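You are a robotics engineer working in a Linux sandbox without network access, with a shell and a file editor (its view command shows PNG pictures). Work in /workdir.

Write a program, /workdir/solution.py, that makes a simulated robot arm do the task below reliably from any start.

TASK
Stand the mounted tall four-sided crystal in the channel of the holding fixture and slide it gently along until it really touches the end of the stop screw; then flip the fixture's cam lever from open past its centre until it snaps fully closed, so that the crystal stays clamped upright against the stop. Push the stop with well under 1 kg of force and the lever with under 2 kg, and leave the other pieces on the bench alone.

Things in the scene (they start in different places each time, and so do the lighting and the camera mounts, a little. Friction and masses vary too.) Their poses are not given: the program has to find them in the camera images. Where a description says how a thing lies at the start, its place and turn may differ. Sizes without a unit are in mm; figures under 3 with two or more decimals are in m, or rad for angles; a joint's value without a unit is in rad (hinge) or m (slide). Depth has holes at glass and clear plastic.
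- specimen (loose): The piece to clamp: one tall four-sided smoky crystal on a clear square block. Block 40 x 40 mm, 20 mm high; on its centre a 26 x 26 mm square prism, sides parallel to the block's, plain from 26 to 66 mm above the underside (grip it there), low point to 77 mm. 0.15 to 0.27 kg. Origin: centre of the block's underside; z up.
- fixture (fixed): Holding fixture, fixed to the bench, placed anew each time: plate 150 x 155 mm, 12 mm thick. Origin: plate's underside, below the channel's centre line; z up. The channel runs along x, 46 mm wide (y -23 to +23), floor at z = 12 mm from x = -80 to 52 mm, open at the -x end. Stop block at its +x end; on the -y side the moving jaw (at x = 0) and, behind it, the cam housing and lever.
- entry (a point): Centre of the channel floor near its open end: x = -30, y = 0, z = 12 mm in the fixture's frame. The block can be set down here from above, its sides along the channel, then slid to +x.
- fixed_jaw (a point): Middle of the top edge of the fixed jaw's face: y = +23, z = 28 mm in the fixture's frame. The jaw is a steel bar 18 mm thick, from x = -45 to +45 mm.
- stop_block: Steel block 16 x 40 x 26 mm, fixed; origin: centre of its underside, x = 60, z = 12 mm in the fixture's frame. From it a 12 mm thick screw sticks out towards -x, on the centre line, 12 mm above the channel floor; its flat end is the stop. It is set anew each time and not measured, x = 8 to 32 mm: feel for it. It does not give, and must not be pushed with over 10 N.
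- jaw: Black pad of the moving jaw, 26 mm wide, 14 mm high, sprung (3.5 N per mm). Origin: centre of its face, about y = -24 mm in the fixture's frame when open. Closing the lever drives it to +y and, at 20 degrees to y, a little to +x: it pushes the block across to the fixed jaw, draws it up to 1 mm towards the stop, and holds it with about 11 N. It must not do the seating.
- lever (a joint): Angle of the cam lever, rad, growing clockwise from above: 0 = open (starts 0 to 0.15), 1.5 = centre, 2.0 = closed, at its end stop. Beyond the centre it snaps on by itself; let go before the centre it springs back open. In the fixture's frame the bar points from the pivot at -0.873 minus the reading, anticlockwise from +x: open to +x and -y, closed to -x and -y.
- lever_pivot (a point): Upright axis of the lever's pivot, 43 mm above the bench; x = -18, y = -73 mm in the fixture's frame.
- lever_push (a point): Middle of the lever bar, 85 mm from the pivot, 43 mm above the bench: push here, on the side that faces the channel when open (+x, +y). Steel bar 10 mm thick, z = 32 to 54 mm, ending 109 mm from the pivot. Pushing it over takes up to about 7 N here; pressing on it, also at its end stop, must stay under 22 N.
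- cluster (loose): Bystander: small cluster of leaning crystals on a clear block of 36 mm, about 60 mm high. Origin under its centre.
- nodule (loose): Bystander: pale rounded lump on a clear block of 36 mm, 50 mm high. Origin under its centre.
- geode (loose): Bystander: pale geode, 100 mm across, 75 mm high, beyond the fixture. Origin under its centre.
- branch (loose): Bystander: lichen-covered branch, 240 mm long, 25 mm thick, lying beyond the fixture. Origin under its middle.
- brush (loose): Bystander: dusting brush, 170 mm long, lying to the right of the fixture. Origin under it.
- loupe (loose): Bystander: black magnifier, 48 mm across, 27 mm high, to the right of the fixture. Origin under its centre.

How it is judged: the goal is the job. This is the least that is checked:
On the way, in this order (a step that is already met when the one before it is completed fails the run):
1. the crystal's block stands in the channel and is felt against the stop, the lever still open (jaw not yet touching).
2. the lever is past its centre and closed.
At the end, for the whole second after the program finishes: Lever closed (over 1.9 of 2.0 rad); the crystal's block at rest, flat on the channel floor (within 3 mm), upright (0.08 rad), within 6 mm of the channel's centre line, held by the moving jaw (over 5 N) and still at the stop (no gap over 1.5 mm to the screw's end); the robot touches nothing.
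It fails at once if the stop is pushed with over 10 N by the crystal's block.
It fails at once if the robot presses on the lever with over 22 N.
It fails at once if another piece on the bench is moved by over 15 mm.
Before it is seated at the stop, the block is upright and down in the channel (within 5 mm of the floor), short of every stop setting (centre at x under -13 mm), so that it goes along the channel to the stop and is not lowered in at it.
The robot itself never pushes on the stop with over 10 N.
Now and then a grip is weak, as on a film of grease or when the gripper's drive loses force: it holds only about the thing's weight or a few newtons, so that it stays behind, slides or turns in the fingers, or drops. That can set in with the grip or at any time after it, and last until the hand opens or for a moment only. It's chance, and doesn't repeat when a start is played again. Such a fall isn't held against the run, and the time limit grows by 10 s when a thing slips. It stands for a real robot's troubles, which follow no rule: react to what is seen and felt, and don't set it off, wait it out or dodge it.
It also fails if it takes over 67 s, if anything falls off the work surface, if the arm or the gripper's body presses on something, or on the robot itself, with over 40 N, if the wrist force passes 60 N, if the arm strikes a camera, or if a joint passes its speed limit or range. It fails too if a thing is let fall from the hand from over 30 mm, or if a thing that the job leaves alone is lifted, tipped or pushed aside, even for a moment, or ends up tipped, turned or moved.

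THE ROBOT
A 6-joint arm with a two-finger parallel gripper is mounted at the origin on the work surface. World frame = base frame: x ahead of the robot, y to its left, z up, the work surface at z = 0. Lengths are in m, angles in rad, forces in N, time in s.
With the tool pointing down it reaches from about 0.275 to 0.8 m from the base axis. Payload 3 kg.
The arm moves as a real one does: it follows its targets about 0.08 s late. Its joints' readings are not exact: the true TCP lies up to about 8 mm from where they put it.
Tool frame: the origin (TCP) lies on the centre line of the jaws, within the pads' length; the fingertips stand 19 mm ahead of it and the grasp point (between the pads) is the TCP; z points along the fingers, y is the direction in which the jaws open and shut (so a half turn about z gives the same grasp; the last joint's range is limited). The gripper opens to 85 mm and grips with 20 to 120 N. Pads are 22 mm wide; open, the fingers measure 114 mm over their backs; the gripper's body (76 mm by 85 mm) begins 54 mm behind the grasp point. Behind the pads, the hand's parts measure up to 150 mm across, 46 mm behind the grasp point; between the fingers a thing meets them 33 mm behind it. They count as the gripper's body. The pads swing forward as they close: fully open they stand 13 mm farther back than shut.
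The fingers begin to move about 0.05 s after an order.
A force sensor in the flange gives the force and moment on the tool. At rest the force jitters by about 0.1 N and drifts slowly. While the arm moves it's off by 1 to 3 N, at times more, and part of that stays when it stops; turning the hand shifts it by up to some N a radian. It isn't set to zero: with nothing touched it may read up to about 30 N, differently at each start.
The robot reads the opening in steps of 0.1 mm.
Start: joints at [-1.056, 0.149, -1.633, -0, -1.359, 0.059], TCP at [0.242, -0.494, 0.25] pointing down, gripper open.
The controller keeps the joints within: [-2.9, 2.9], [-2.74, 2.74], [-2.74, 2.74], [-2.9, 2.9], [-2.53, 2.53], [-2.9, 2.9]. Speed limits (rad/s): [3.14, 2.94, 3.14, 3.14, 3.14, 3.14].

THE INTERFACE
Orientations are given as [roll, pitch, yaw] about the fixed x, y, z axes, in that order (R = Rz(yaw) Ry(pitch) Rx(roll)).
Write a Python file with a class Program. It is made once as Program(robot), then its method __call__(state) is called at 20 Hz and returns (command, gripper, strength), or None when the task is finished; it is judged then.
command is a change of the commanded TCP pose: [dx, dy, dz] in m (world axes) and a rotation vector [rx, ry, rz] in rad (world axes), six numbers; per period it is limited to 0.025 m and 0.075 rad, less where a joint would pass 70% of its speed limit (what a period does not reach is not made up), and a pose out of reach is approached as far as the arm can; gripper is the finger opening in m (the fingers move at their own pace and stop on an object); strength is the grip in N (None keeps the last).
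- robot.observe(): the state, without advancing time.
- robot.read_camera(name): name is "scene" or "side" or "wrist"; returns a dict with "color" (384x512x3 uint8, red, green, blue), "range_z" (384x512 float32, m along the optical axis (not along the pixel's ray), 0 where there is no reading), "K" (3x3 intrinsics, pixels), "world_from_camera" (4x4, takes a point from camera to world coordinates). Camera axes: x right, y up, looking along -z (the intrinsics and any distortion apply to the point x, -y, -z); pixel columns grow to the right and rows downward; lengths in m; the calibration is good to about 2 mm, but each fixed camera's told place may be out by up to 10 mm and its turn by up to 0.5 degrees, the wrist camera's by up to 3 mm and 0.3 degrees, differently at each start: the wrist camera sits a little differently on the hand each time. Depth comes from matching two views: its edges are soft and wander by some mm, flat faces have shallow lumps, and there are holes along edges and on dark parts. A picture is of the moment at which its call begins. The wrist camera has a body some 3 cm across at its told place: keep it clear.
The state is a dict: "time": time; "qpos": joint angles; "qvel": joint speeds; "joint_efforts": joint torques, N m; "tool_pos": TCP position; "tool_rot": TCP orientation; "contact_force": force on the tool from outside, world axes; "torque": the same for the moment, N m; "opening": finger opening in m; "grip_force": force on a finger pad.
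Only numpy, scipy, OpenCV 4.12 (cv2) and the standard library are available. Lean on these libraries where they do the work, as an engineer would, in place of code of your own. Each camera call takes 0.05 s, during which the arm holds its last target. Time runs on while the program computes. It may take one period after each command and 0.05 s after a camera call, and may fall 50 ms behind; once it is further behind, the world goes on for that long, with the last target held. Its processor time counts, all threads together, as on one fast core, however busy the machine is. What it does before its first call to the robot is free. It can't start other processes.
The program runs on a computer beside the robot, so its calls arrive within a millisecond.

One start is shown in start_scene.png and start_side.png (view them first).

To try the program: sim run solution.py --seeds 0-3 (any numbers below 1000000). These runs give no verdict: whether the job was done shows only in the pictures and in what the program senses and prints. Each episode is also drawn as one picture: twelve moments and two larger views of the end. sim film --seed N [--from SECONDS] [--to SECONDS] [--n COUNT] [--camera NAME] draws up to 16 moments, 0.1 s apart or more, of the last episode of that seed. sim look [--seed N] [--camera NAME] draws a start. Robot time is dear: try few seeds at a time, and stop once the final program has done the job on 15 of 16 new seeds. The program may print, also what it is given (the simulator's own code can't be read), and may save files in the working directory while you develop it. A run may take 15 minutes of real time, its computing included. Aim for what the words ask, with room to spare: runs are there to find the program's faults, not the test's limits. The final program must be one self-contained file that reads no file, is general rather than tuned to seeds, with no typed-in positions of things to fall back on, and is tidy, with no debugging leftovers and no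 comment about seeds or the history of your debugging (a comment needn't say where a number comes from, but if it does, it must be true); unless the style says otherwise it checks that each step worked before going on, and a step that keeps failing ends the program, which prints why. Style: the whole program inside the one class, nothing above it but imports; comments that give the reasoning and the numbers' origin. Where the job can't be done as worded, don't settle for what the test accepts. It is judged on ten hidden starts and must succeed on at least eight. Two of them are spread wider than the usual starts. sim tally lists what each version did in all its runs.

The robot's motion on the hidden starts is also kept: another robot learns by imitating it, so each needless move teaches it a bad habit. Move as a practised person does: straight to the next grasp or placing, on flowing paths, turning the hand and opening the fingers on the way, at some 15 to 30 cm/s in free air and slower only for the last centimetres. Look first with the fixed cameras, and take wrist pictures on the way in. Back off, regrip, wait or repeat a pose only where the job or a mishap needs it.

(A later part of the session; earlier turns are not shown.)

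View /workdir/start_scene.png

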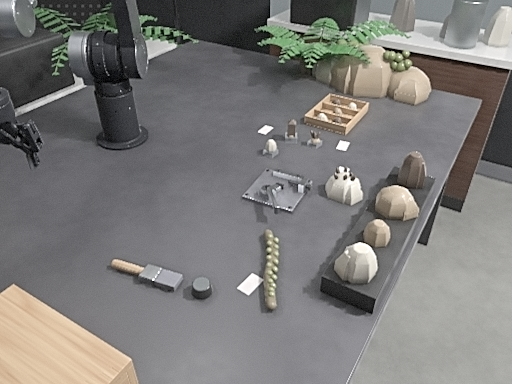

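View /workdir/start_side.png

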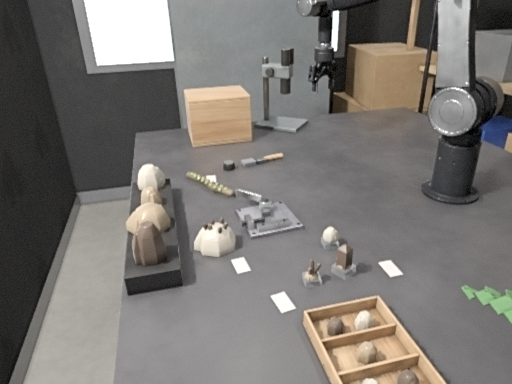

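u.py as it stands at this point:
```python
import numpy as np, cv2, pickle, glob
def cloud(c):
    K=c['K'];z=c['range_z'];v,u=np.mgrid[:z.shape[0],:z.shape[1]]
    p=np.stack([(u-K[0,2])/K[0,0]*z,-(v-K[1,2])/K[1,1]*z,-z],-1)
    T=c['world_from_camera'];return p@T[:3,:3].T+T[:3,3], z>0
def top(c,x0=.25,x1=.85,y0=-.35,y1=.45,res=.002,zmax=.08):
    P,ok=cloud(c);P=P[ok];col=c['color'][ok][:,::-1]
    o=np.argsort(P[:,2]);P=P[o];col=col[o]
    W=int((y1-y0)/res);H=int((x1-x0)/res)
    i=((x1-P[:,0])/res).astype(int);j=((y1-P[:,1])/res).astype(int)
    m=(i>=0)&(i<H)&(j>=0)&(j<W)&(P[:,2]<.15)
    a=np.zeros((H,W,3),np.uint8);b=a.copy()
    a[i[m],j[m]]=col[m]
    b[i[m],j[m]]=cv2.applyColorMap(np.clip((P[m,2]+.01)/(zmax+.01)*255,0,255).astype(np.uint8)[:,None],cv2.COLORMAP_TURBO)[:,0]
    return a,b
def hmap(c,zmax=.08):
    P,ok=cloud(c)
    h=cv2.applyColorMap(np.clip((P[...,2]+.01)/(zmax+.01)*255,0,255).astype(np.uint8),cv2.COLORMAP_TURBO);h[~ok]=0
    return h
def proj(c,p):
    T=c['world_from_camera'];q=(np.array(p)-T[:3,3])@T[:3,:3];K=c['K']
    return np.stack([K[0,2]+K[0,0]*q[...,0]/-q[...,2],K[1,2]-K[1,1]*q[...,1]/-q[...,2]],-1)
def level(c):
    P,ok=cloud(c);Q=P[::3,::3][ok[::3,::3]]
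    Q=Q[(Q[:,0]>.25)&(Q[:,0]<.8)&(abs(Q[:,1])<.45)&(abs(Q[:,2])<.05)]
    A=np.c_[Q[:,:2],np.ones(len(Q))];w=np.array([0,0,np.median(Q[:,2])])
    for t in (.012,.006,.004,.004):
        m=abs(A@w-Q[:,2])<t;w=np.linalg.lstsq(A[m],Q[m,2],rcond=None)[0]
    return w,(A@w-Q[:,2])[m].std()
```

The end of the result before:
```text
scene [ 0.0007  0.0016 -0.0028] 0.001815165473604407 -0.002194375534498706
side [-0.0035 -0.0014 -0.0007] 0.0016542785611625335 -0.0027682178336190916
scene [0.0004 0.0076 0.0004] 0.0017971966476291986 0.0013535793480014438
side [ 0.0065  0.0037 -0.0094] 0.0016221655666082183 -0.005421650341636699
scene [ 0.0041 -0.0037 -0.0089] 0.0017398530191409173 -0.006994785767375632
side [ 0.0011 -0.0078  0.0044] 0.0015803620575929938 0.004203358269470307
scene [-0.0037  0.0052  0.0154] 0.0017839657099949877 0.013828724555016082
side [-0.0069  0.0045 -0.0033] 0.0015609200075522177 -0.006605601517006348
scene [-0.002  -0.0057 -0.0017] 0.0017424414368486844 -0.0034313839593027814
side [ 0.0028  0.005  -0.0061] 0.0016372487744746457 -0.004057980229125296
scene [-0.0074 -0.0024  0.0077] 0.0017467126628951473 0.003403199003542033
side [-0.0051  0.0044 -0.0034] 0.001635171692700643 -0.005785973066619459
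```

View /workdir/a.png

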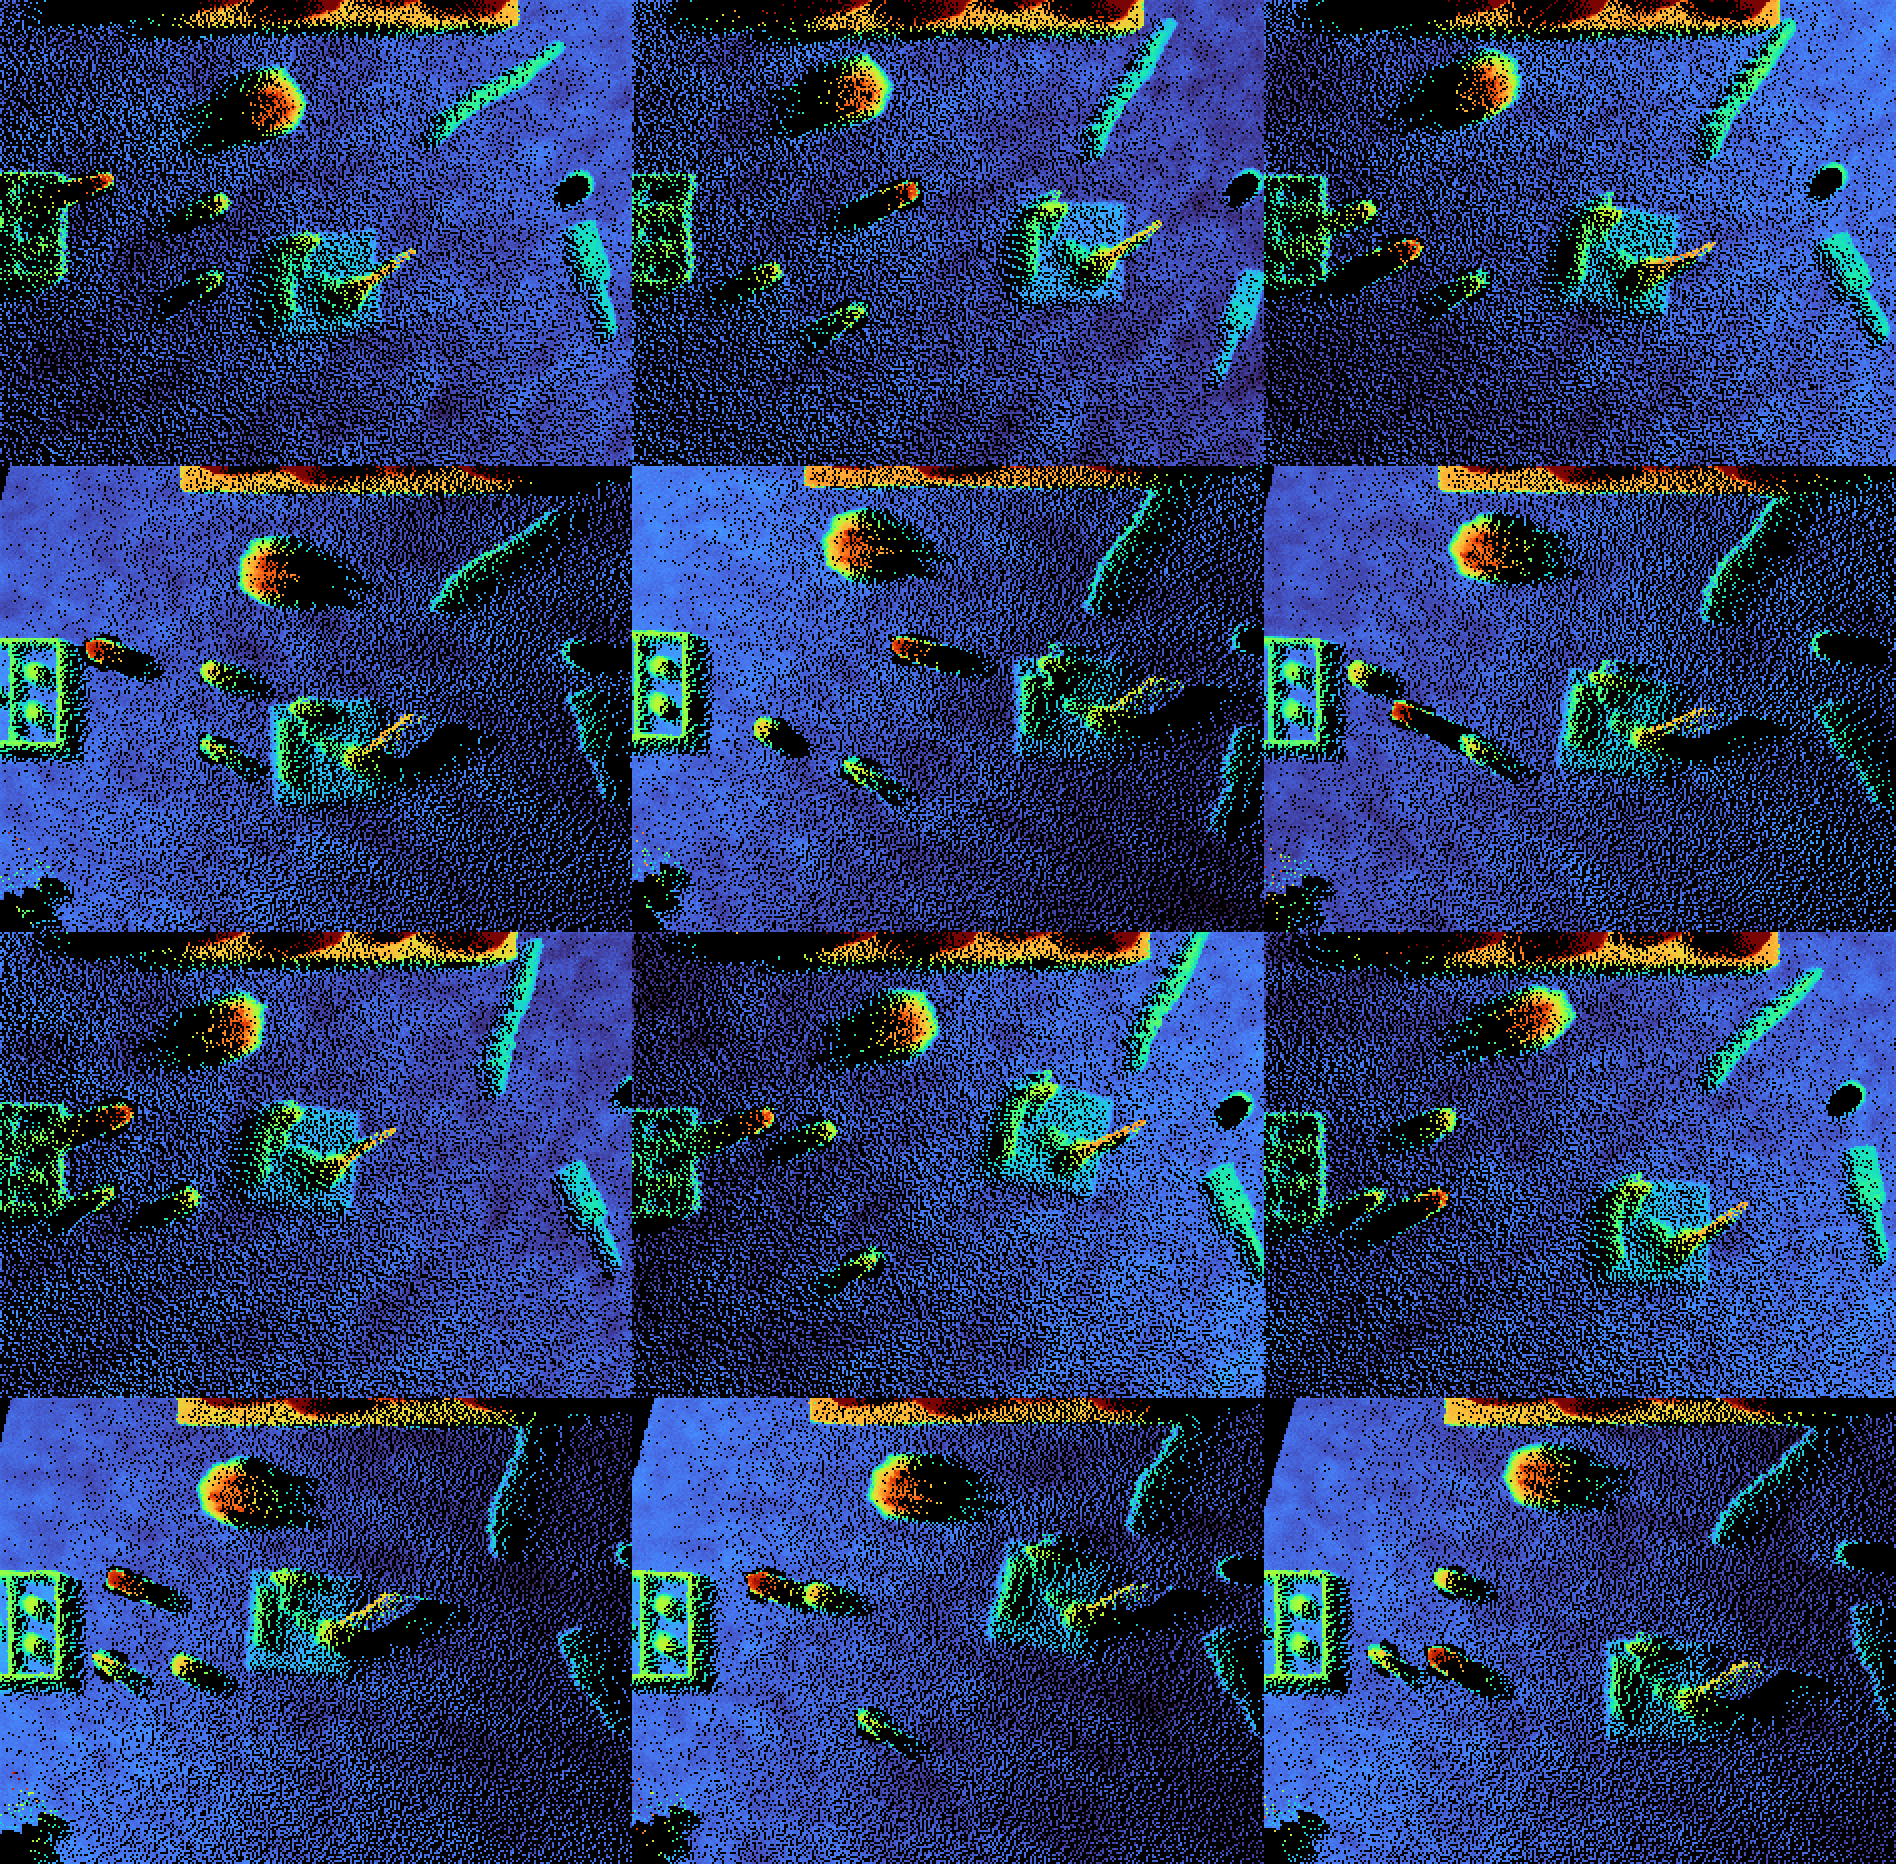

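```bash
cd /workdir; cat > probe2.py <<'E'
import numpy as np, pickle, time, cv2
from scipy import ndimage
from scipy.spatial.transform import Rotation as Rot
def cloud(c):
    K=c['K'];z=c['range_z'];v,u=np.mgrid[:z.shape[0],:z.shape[1]]
    p=np.stack([(u-K[0,2])/K[0,0]*z,-(v-K[1,2])/K[1,1]*z,-z],-1)
    T=c['world_from_camera'];return p@T[:3,:3].T+T[:3,3], z>0
def pts(c):
    P,ok=cloud(c);P=P[ok];P=P[(P[:,0]>.3)&(P[:,0]<.8)&(abs(P[:,1])<.38)&(P[:,2]<.12)];Q=P[::5]
    A=np.c_[Q[:,:2],np.ones(len(Q))];w=np.array([0,0,np.median(Q[:,2])])
    for t in (.012,.006,.004,.004):
        m=abs(A@w-Q[:,2])<t;w=np.linalg.lstsq(A[m],Q[m,2],rcond=None)[0]
    P[:,2]-=P[:,:2]@w[:2]+w[2];return P
class Program:
    def __init__(s, robot):
        s.r=robot;s.g=s.run();s.log=[];s.pics=[];s.op=.085
    def __call__(s, st):
        s.st=st;s.log.append(st)
        return next(s.g,None)
    def go(s,p,yaw,v=.25,pic=None):
        p=np.array(p);p0=s.p.copy();y0=s.y
        n=int(max(np.linalg.norm(p-p0)/v,abs(yaw-y0)/1.,.3)*1.5/.05)+1
        for i in range(1,n+1):
            t=i/n;t=t*t*(3-2*t);q=p0+(p-p0)*t;y=y0+(yaw-y0)*t
            c=np.r_[q-s.p,0,0,y-s.y];s.p=q;s.y=y
            yield c,s.op,30
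            if pic and i==int(n*pic): s.snap()
    def wait(s,n):
        for i in range(n): yield np.zeros(6),s.op,30
    def snap(s):
        st=s.r.observe();c=s.r.read_camera('wrist');c['st']=st;c['cmd']=(s.p.copy(),s.y);s.pics.append(c)
    def run(s):
        s.p=s.st['tool_pos'].copy();s.y=s.st['tool_rot'][2]
        fx=[s.r.read_camera(n) for n in('scene','side')]
        P=np.vstack([pts(c) for c in fx])
        def dens(m,sig):
            H=np.histogram2d(P[m,0],P[m,1],[100,152],[[.3,.8],[-.38,.38]])[0]
            return ndimage.gaussian_filter((H>0)*1.,sig)
        def arg(D):
            i,j=np.unravel_index(D.argmax(),D.shape);return np.array([.3+.005*(i+.5),-.38+.005*(j+.5)])
        f=arg(dens((P[:,2]>.008)&(P[:,2]<.03),10))
        c=arg(dens(P[:,2]>.06,2)-3*dens(P[:,2]>.03,8))
        print(f,c)
        yield from s.go([f[0]-.02,f[1],.2],0,pic=.7);yield from s.wait(6);s.snap()
        yield from s.go([f[0]-.03,f[1]+.03,.11],0);yield from s.wait(6);s.snap()
        yield from s.go([c[0],c[1],.18],0,pic=.6);yield from s.wait(6);s.snap()
        s.op=.06
        yield from s.go([c[0],c[1],.115],0);yield from s.wait(6);s.snap()
        s.op=0
        yield from s.wait(20);s.snap()
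        pickle.dump(dict(fx=fx,pics=s.pics,log=s.log),open('d/q_%d_%d.pkl'%(f[0]*1000,c[1]*1000),'wb'))
E
sim run probe2.py --seeds 0-2; ls d pics
python3 -c "
from u import *
for k,f in enumerate(sorted(glob.glob('d/q_*'))):
    d=pickle.load(open(f,'rb'))
    r=[np.vstack([c['color'][...,::-1],hmap(c)]) for c in d['pics']]
    cv2.imwrite('a%d.png'%k,np.vstack([np.hstack(r[:4]),np.hstack(r[4:]+r[:1])]))
"
```

View /workdir/a0.png

```text
seed 0: ran (10.45 s)
  peaks (forces smoothed over 0.04 s; joint_speed as a share of its limit): {'wrist_N': 1.71, 'joint_speed': 0.19}
  printed:
    [0.5625 0.0525] [0.6275 0.3225]
seed 1: ran (10.6 s)
  peaks (forces smoothed over 0.04 s; joint_speed as a share of its limit): {'wrist_N': 1.74, 'joint_speed': 0.22}
  printed:
    [0.4725 0.0225] [0.6275 0.3525]
seed 2: ran (9.2 s)
  peaks (forces smoothed over 0.04 s; joint_speed as a share of its limit): {'wrist_N': 1.71, 'joint_speed': 0.16}
  printed:
    [ 0.5325 -0.1525] [0.6225 0.0875]
seed 0 drawn, picture: /workdir/pics/film_9_0.png
seed 1 drawn, picture: /workdir/pics/film_9_1.png
seed 2 drawn, picture: /workdir/pics/film_9_2.png
3 run
d:
p_1799222125348.pkl
p_1799222125367.pkl
p_1799222125368.pkl
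p_1799222125413.pkl
p_1799222128539.pkl
p_1799222128593.pkl
q_472_352.pkl
q_532_87.pkl
q_562_322.pkl

pics:
film_9_0.png
film_9_1.png
film_9_2.png
```

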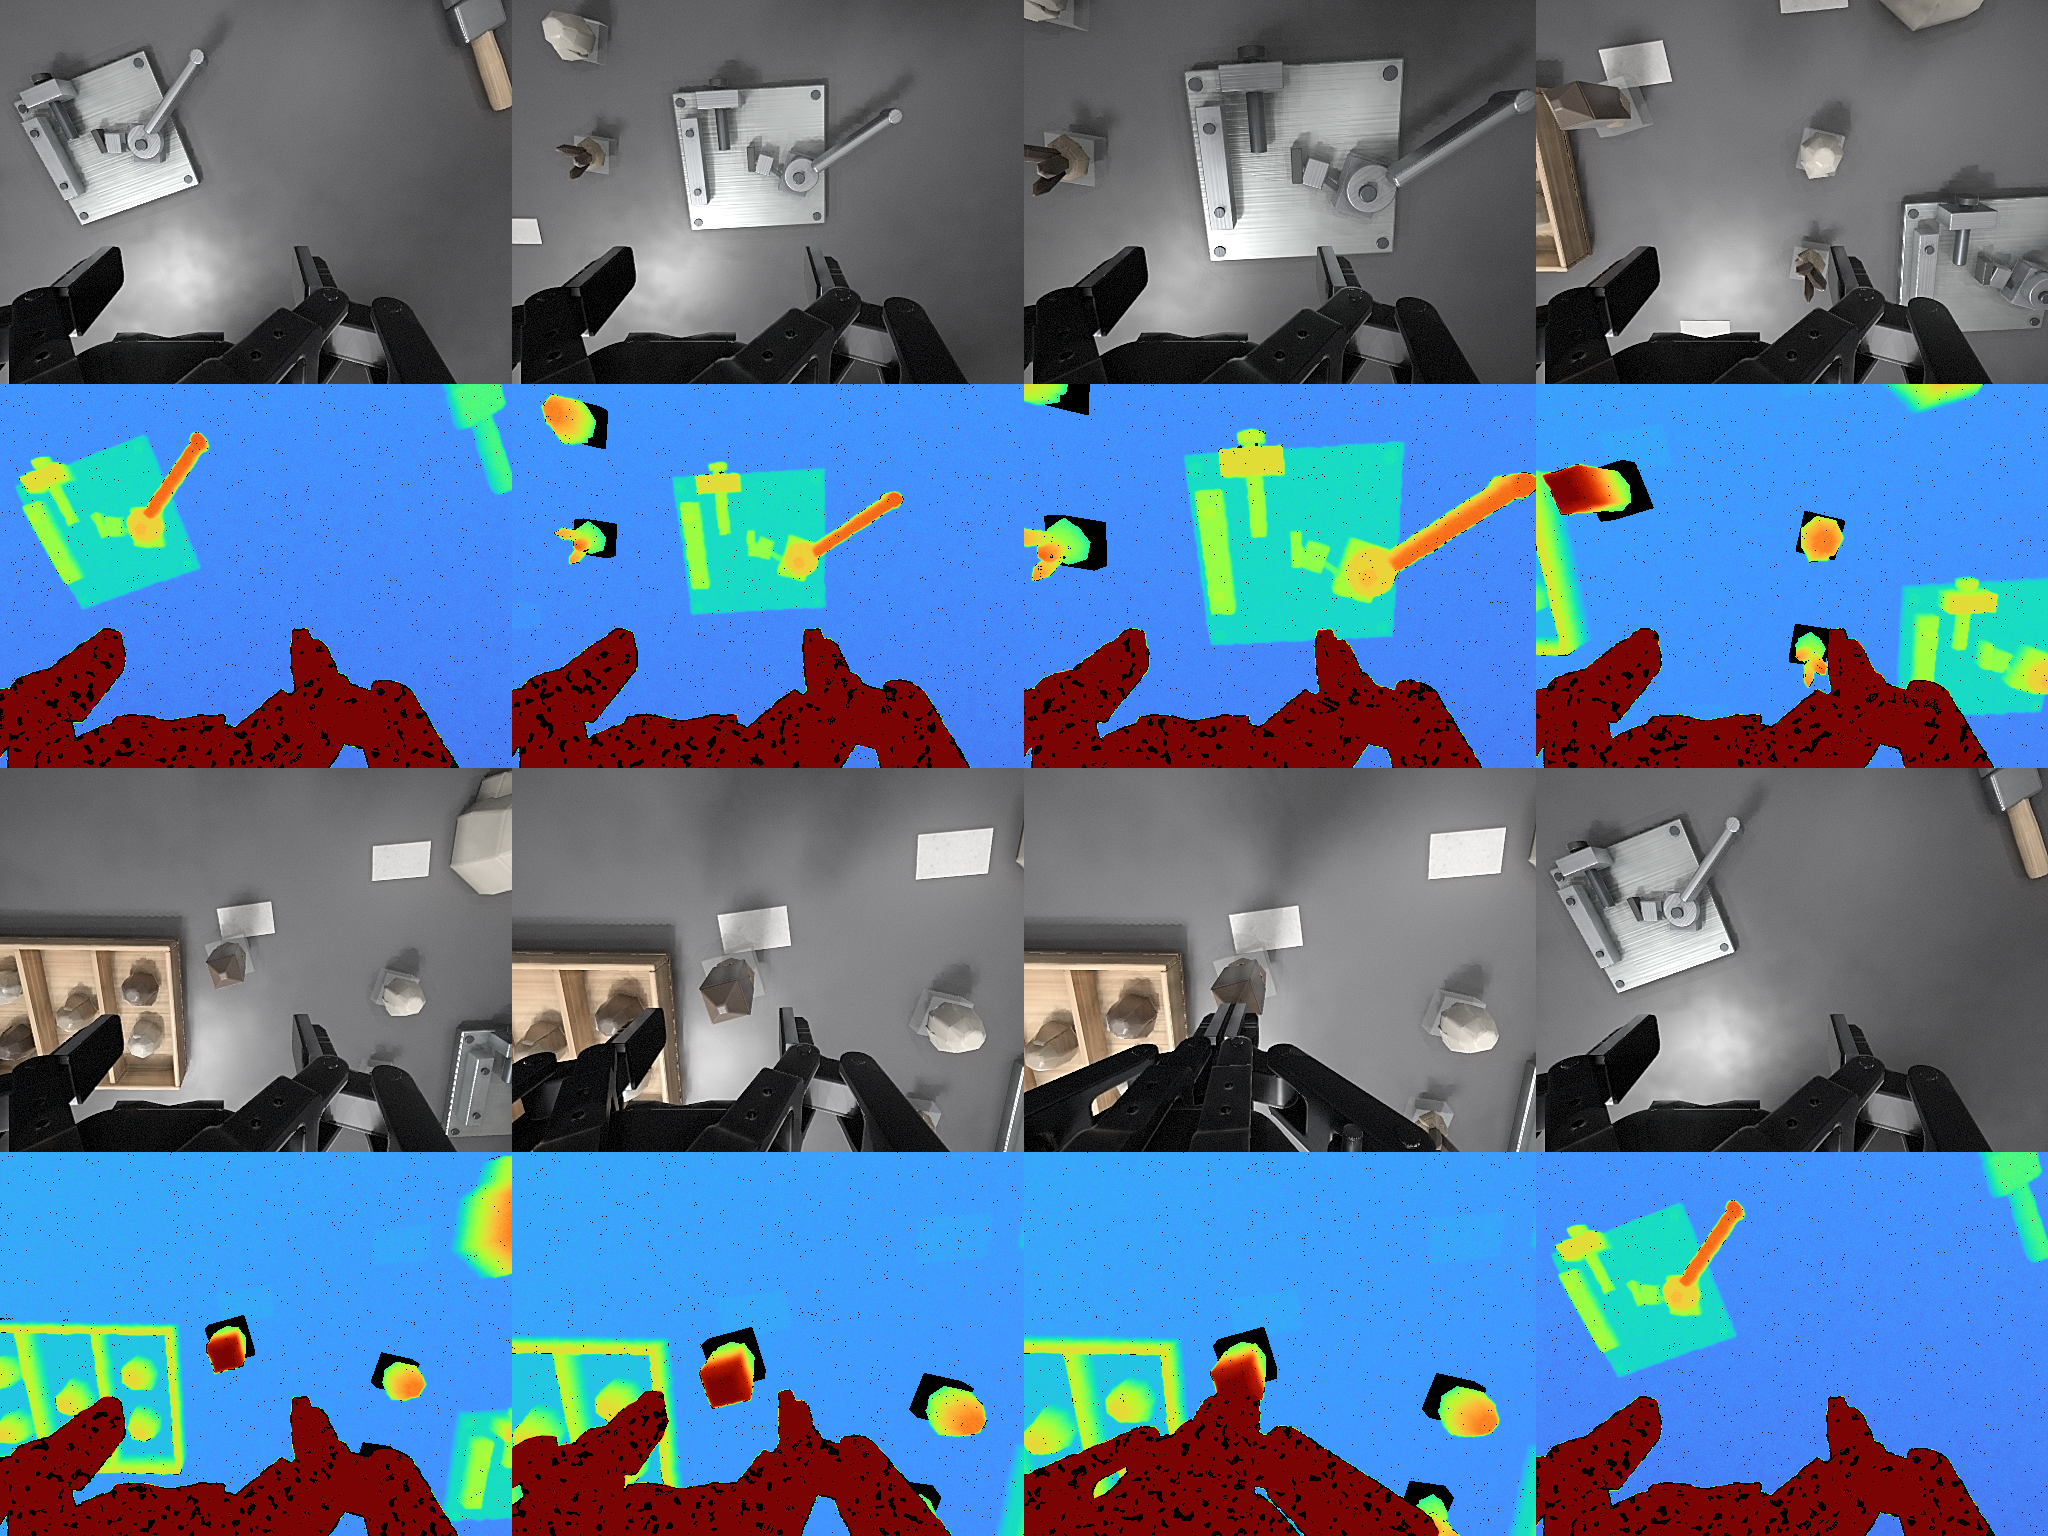

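```bash
cd /workdir; cat > m.py <<'E'
from u import *
from scipy.interpolate import griddata
np.set_printoptions(precision=4,suppress=True,linewidth=160)
ims=[]
for k,f in enumerate(sorted(glob.glob('d/q_*'))):
    d=pickle.load(open(f,'rb'))
    for i,c in enumerate(d['pics']):
        w,s=level(c);st=c['st']
        from scipy.spatial.transform import Rotation as R
        Rt=R.from_euler('xyz',st['tool_rot']).as_matrix();T=c['world_from_camera']
        print(i,w,round(s,5),'z0',round(w@[*st['tool_pos'][:2],1],4),'cmd-pos',c['cmd'][0]-st['tool_pos'],'cam',Rt.T@(T[:3,3]-st['tool_pos']))
    for i in (0,1,2):
        c=d['pics'][i];w,s=level(c);P,ok=cloud(c);P[...,2]-=P[...,:2]@w[:2]+w[2]
        m=(ok&(P[...,2]>.006)&(P[...,2]<.016)).astype(np.uint8)
        m=cv2.morphologyEx(m,cv2.MORPH_OPEN,np.ones((3,3)))
        n,l,stt,_=cv2.connectedComponentsWithStats(m);j=1+stt[1:,4].argmax()
        r=cv2.minAreaRect((P[l==j][:,:2]*1000).astype(np.float32));print(r,np.median(P[l==j][:,2]))
        if i==2:
            a=np.radians((r[2]+45)%90-45);Rz=np.array([[np.cos(a),-np.sin(a)],[np.sin(a),np.cos(a)]])
            ok&=P[...,2]<.07
            Q=(P[ok][:,:2]*1000-r[0])@Rz+[-5,-27.5]
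            X,Y=np.mgrid[100:-100:-.25,70:-180:-.25]
            H=griddata(Q,P[ok][:,2]*1000,(X,Y),'nearest');C=griddata(Q,c['color'][ok],(X,Y),'nearest')[...,::-1].copy()
            im=cv2.applyColorMap(np.clip(H/60*255,0,255).astype(np.uint8),cv2.COLORMAP_TURBO)
            for I in im,C:
              for x in range(-100,100,20):
                cv2.line(I,(0,(100-x)*4),(999,(100-x)*4),(255,255,255),1);cv2.putText(I,str(x),(0,(100-x)*4),0,.5,(0,255,255))
              for y in range(-180,70,20):
                cv2.line(I,((70-y)*4,0),((70-y)*4,799),(255,255,255),1);cv2.putText(I,str(y),((70-y)*4,15),0,.5,(0,255,255))
            ims.append(np.hstack([im,C]))
            print([(p,round(H[(100-p[0])*4,(70-p[1])*4],1)) for p in [(0,32),(60,0),(40,0),(0,-27),(-3,-38),(-18,-73),(-18,-85),(-30,-58),(76,0)]])
cv2.imwrite('a.png',np.vstack(ims[:2]))
for s in d['log'][::4]: print(round(s['time'],2),s['tool_pos'],s['contact_force']-d['log'][0]['contact_force'],s['opening'],s['grip_force'])
E
python3 m.py
```

View /workdir/a.png

```text
0 [ 0.0063 -0.0013  0.0031] 0.00078 z0 0.0058 cmd-pos [ 0.0069  0.0148 -0.0051] cam [ 0.07    0.0247 -0.1235]
1 [0.0063 0.0006 0.0033] 0.00077 z0 0.0061 cmd-pos [ 0.0001 -0.     -0.0003] cam [ 0.07    0.0247 -0.1235]
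2 [0.0063 0.0012 0.0029] 0.0007 z0 0.0058 cmd-pos [-0.0012 -0.0001 -0.0008] cam [ 0.07    0.0247 -0.1235]
3 [0.0057 0.0036 0.0035] 0.00077 z0 0.0075 cmd-pos [0.009  0.0145 0.0029] cam [ 0.07    0.0247 -0.1235]
4 [0.0053 0.0042 0.004 ] 0.00082 z0 0.0088 cmd-pos [ 0.0003 -0.0007  0.0004] cam [ 0.07    0.0247 -0.1235]
5 [0.0053 0.004  0.0038] 0.00076 z0 0.0086 cmd-pos [ 0.0005 -0.0006 -0.0004] cam [ 0.07    0.0247 -0.1235]
6 [0.0054 0.0042 0.0037] 0.00077 z0 0.0086 cmd-pos [ 0.0007 -0.0005  0.0004] cam [ 0.07    0.0247 -0.1235]
((476.26275634765625, 15.328926086425781), (152.662841796875, 158.1093292236328), 3.0854663848876953) 0.011963641568961224
((473.20947265625, 16.416404724121094), (151.8502197265625, 156.8909149169922), 3.2369933128356934) 0.01197868012406895
((473.3859558105469, 15.894599914550781), (153.13980102539062, 158.0233917236328), 2.926788330078125) 0.011973432783335302
[((0, 32), np.float64(28.3)), ((60, 0), np.float64(37.8)), ((40, 0), np.float64(30.0)), ((0, -27), np.float64(27.6)), ((-3, -38), np.float64(27.5)), ((-18, -73), np.float64(43.1)), ((-18, -85), np.float64(40.4)), ((-30, -58), np.float64(30.3)), ((76, 0), np.float64(31.8))]
0 [ 0.0058 -0.0074  0.0005] 0.00078 z0 0.0048 cmd-pos [ 0.0131  0.0109 -0.0035] cam [ 0.07    0.0247 -0.1235]
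1 [ 0.0073 -0.0062  0.0005] 0.00076 z0 0.0051 cmd-pos [-0.0001 -0.0002 -0.0003] cam [ 0.07    0.0247 -0.1235]
2 [ 0.0075 -0.0056  0.0004] 0.00071 z0 0.0049 cmd-pos [-0.0013  0.0004 -0.0011] cam [ 0.07    0.0247 -0.1235]
3 [ 0.0079 -0.0036  0.0009] 0.00073 z0 0.0054 cmd-pos [0.0086 0.0147 0.0045] cam [ 0.07    0.0247 -0.1235]
4 [ 0.0078 -0.0022  0.0014] 0.00076 z0 0.0061 cmd-pos [ 0.0001 -0.0004 -0.0001] cam [ 0.07    0.0247 -0.1235]
5 [ 0.0078 -0.0021  0.0014] 0.00072 z0 0.006 cmd-pos [-0.0004 -0.0005 -0.0004] cam [ 0.07    0.0247 -0.1235]
6 [ 0.0079 -0.0022  0.0013] 0.00072 z0 0.006 cmd-pos [-0.0003 -0.0005 -0.0003] cam [ 0.07    0.0247 -0.1235]
((526.61962890625, -168.51510620117188), (159.66897583007812, 152.35894775390625), 86.697021484375) 0.012001636660012655
((524.5223388671875, -168.22598266601562), (158.30191040039062, 153.2860870361328), 87.14908599853516) 0.012005812350359153
((524.3926391601562, -168.33282470703125), (157.94625854492188, 153.02444458007812), 87.23477935791016) 0.012006359397895267
[((0, 32), np.float64(26.9)), ((60, 0), np.float64(38.8)), ((40, 0), np.float64(29.6)), ((0, -27), np.float64(28.1)), ((-3, -38), np.float64(27.8)), ((-18, -73), np.float64(43.4)), ((-18, -85), np.float64(40.3)), ((-30, -58), np.float64(30.4)), ((76, 0), np.float64(29.5))]
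0 [0.0075 0.002  0.0025] 0.00078 z0 0.0058 cmd-pos [ 0.0115  0.0134 -0.0025] cam [ 0.07    0.0247 -0.1235]
1 [0.0067 0.0039 0.0027] 0.00076 z0 0.0065 cmd-pos [-0.0001 -0.     -0.0003] cam [ 0.07    0.0247 -0.1235]
2 [0.0065 0.0044 0.0026] 0.0007 z0 0.0064 cmd-pos [-0.0012 -0.0003 -0.0008] cam [ 0.07    0.0247 -0.1235]
3 [0.0062 0.0062 0.0024] 0.00078 z0 0.0073 cmd-pos [0.0062 0.0159 0.004 ] cam [ 0.07    0.0247 -0.1235]
4 [0.0056 0.007  0.0025] 0.00081 z0 0.0082 cmd-pos [ 0.0003 -0.0007  0.0002] cam [ 0.07    0.0247 -0.1235]
5 [0.0056 0.0069 0.0024] 0.00077 z0 0.0082 cmd-pos [ 0.0004 -0.0006 -0.0002] cam [ 0.07    0.0247 -0.1235]
6 [0.0058 0.0069 0.0023] 0.00077 z0 0.0082 cmd-pos [ 0.0005 -0.0002  0.0005] cam [ 0.07    0.0247 -0.1235]
((564.3175659179688, 45.63536071777344), (159.2255096435547, 153.1119384765625), 84.95836639404297) 0.012016842324523068
((562.6725463867188, 45.91362762451172), (157.68264770507812, 152.67715454101562), 84.96485900878906) 0.012011563369673265
((562.0223999023438, 45.22124099731445), (158.46241760253906, 153.16622924804688), 85.29095458984375) 0.012014658548529808
[((0, 32), np.float64(28.5)), ((60, 0), np.float64(37.5)), ((40, 0), np.float64(30.8)), ((0, -27), np.float64(27.6)), ((-3, -38), np.float64(26.6)), ((-18, -73), np.float64(43.3)), ((-18, -85), np.float64(39.8)), ((-30, -58), np.float64(29.9)), ((76, 0), np.float64(32.2))]
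0.0 [ 0.242  -0.4936  0.2498] [0. 0. 0.] 0.08536200000000001 0.0
0.3 [ 0.2421 -0.4935  0.2497] [-0.7673 -0.7258  0.2747] 0.084993 0.0
0.5 [ 0.2467 -0.483   0.2484] [-0.545  -0.4736  0.0228] 0.084993 0.0
0.7 [ 0.2574 -0.4653  0.2476] [-1.5172 -0.4158 -0.1208] 0.084993 0.0
0.9 [ 0.2708 -0.4414  0.2455] [-1.2923 -0.5799 -0.368 ] 0.084993 0.0
1.1 [ 0.287  -0.412   0.2429] [-1.2068 -0.2254 -0.4539] 0.084993 0.0
1.3 [ 0.3056 -0.3781  0.2399] [-2.7351 -0.3871 -0.2675] 0.084993 0.0
1.5 [ 0.3261 -0.3406  0.2365] [-1.8569  0.898  -0.184 ] 0.084993 0.0
1.7 [ 0.3482 -0.3003  0.2329] [-2.5927 -0.4186 -0.2008] 0.084993 0.0
1.9 [ 0.3713 -0.2582  0.2292] [-2.336  -0.7545 -0.0985] 0.084993 0.0
2.1 [ 0.3949 -0.2152  0.2255] [-3.6056 -0.5854  0.3968] 0.084993 0.0
2.3 [ 0.4178 -0.1721  0.2242] [-3.7664  0.3931  0.8419] 0.084993 0.0
2.5 [ 0.4378 -0.1296  0.2174] [-4.5733 -0.9405 -0.6062] 0.084993 0.0
2.7 [ 0.4599 -0.0901  0.2142] [-4.5201 -0.3555 -1.1542] 0.084993 0.0
2.95 [ 0.4809 -0.0539  0.211 ] [-4.5868 -1.6611  0.5497] 0.084993 0.0
3.15 [ 0.4994 -0.0213  0.208 ] [-4.6513 -1.3612 -0.7325] 0.084993 0.0
3.35 [0.5163 0.007  0.2053] [-5.4424 -2.8066  0.2115] 0.084993 0.0
3.55 [0.5294 0.0292 0.2026] [-5.1445 -2.3432 -0.8087] 0.084993 0.0
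3.75 [0.538  0.0444 0.2011] [-5.4659 -1.7428 -0.8339] 0.084993 0.0
3.95 [0.5423 0.0519 0.2004] [-5.7054 -1.7101 -0.2972] 0.084993 0.0
4.15 [0.5426 0.0525 0.2003] [-6.0667 -1.5585  0.0551] 0.084993 0.0
4.4 [0.5429 0.0526 0.2003] [-6.6392 -2.4084  0.242 ] 0.084993 0.0
4.6 [0.5437 0.0619 0.1769] [-4.6948 -1.6436  0.5674] 0.084993 0.0
4.8 [0.5378 0.0763 0.1323] [-5.6778 -2.0422 -0.9609] 0.084993 0.0
5.0 [0.5338 0.0828 0.1109] [-5.588  -2.0194 -0.5338] 0.084993 0.0
5.2 [0.5337 0.0828 0.1108] [-5.6762 -2.1205 -0.1112] 0.084993 0.0
5.45 [0.5326 0.0853 0.1102] [-6.0215 -2.9323 -0.1697] 0.084993 0.0
5.65 [0.5415 0.1061 0.1172] [-6.2588 -2.6095  0.3566] 0.084993 0.0
5.85 [0.5555 0.14   0.1273] [-5.3217 -2.671  -0.6555] 0.084993 0.0
6.05 [0.5716 0.1809 0.1393] [-5.5819 -2.2775 -0.0387] 0.084993 0.0
6.3 [0.5915 0.2311 0.1535] [-5.9304 -2.5611  0.0603] 0.084993 0.0
6.5 [0.6046 0.265  0.164 ] [-6.6178 -2.4016 -0.5254] 0.084993 0.0
6.7 [0.6179 0.2989 0.1733] [-4.0716 -1.8946  0.2699] 0.084993 0.0
6.9 [0.6258 0.3196 0.1788] [-5.7525 -2.0047  1.4101] 0.084993 0.0
7.1 [0.6272 0.3232 0.1798] [-5.7867 -1.988  -0.4898] 0.084993 0.0
7.35 [0.6271 0.3232 0.1798] [-5.4258 -1.8555 -0.2827] 0.084993 0.0
7.55 [0.6295 0.3245 0.1652] [-4.4818 -1.2103  0.9424] 0.060393 0.0
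7.75 [0.6277 0.3235 0.123 ] [-5.8463 -1.7923 -0.7496] 0.060024 0.0
7.95 [0.6271 0.3231 0.1153] [-4.9488 -1.8114  0.6081] 0.060024 0.0
8.2 [0.6275 0.3234 0.1152] [-5.0379 -1.9201  0.0444] 0.05412 0.0
8.4 [0.6269 0.3231 0.1146] [-5.4305 -2.1103  0.2493] 0.024231000000000003 0.0
8.6 [0.6268 0.323  0.1145] [-5.2888 -1.8815  0.4375] 0.0 0.0
8.8 [0.6268 0.323  0.1145] [-5.2248 -1.9793  0.3771] 0.0 0.0
9.0 [0.6268 0.323  0.1145] [-5.3306 -1.8611  0.2344] 0.0 0.0
[ WARN:0@3.710] global loadsave.cpp:1063 imwrite_ Unsupported depth image for selected encoder is fallbacked to CV_8U.
```

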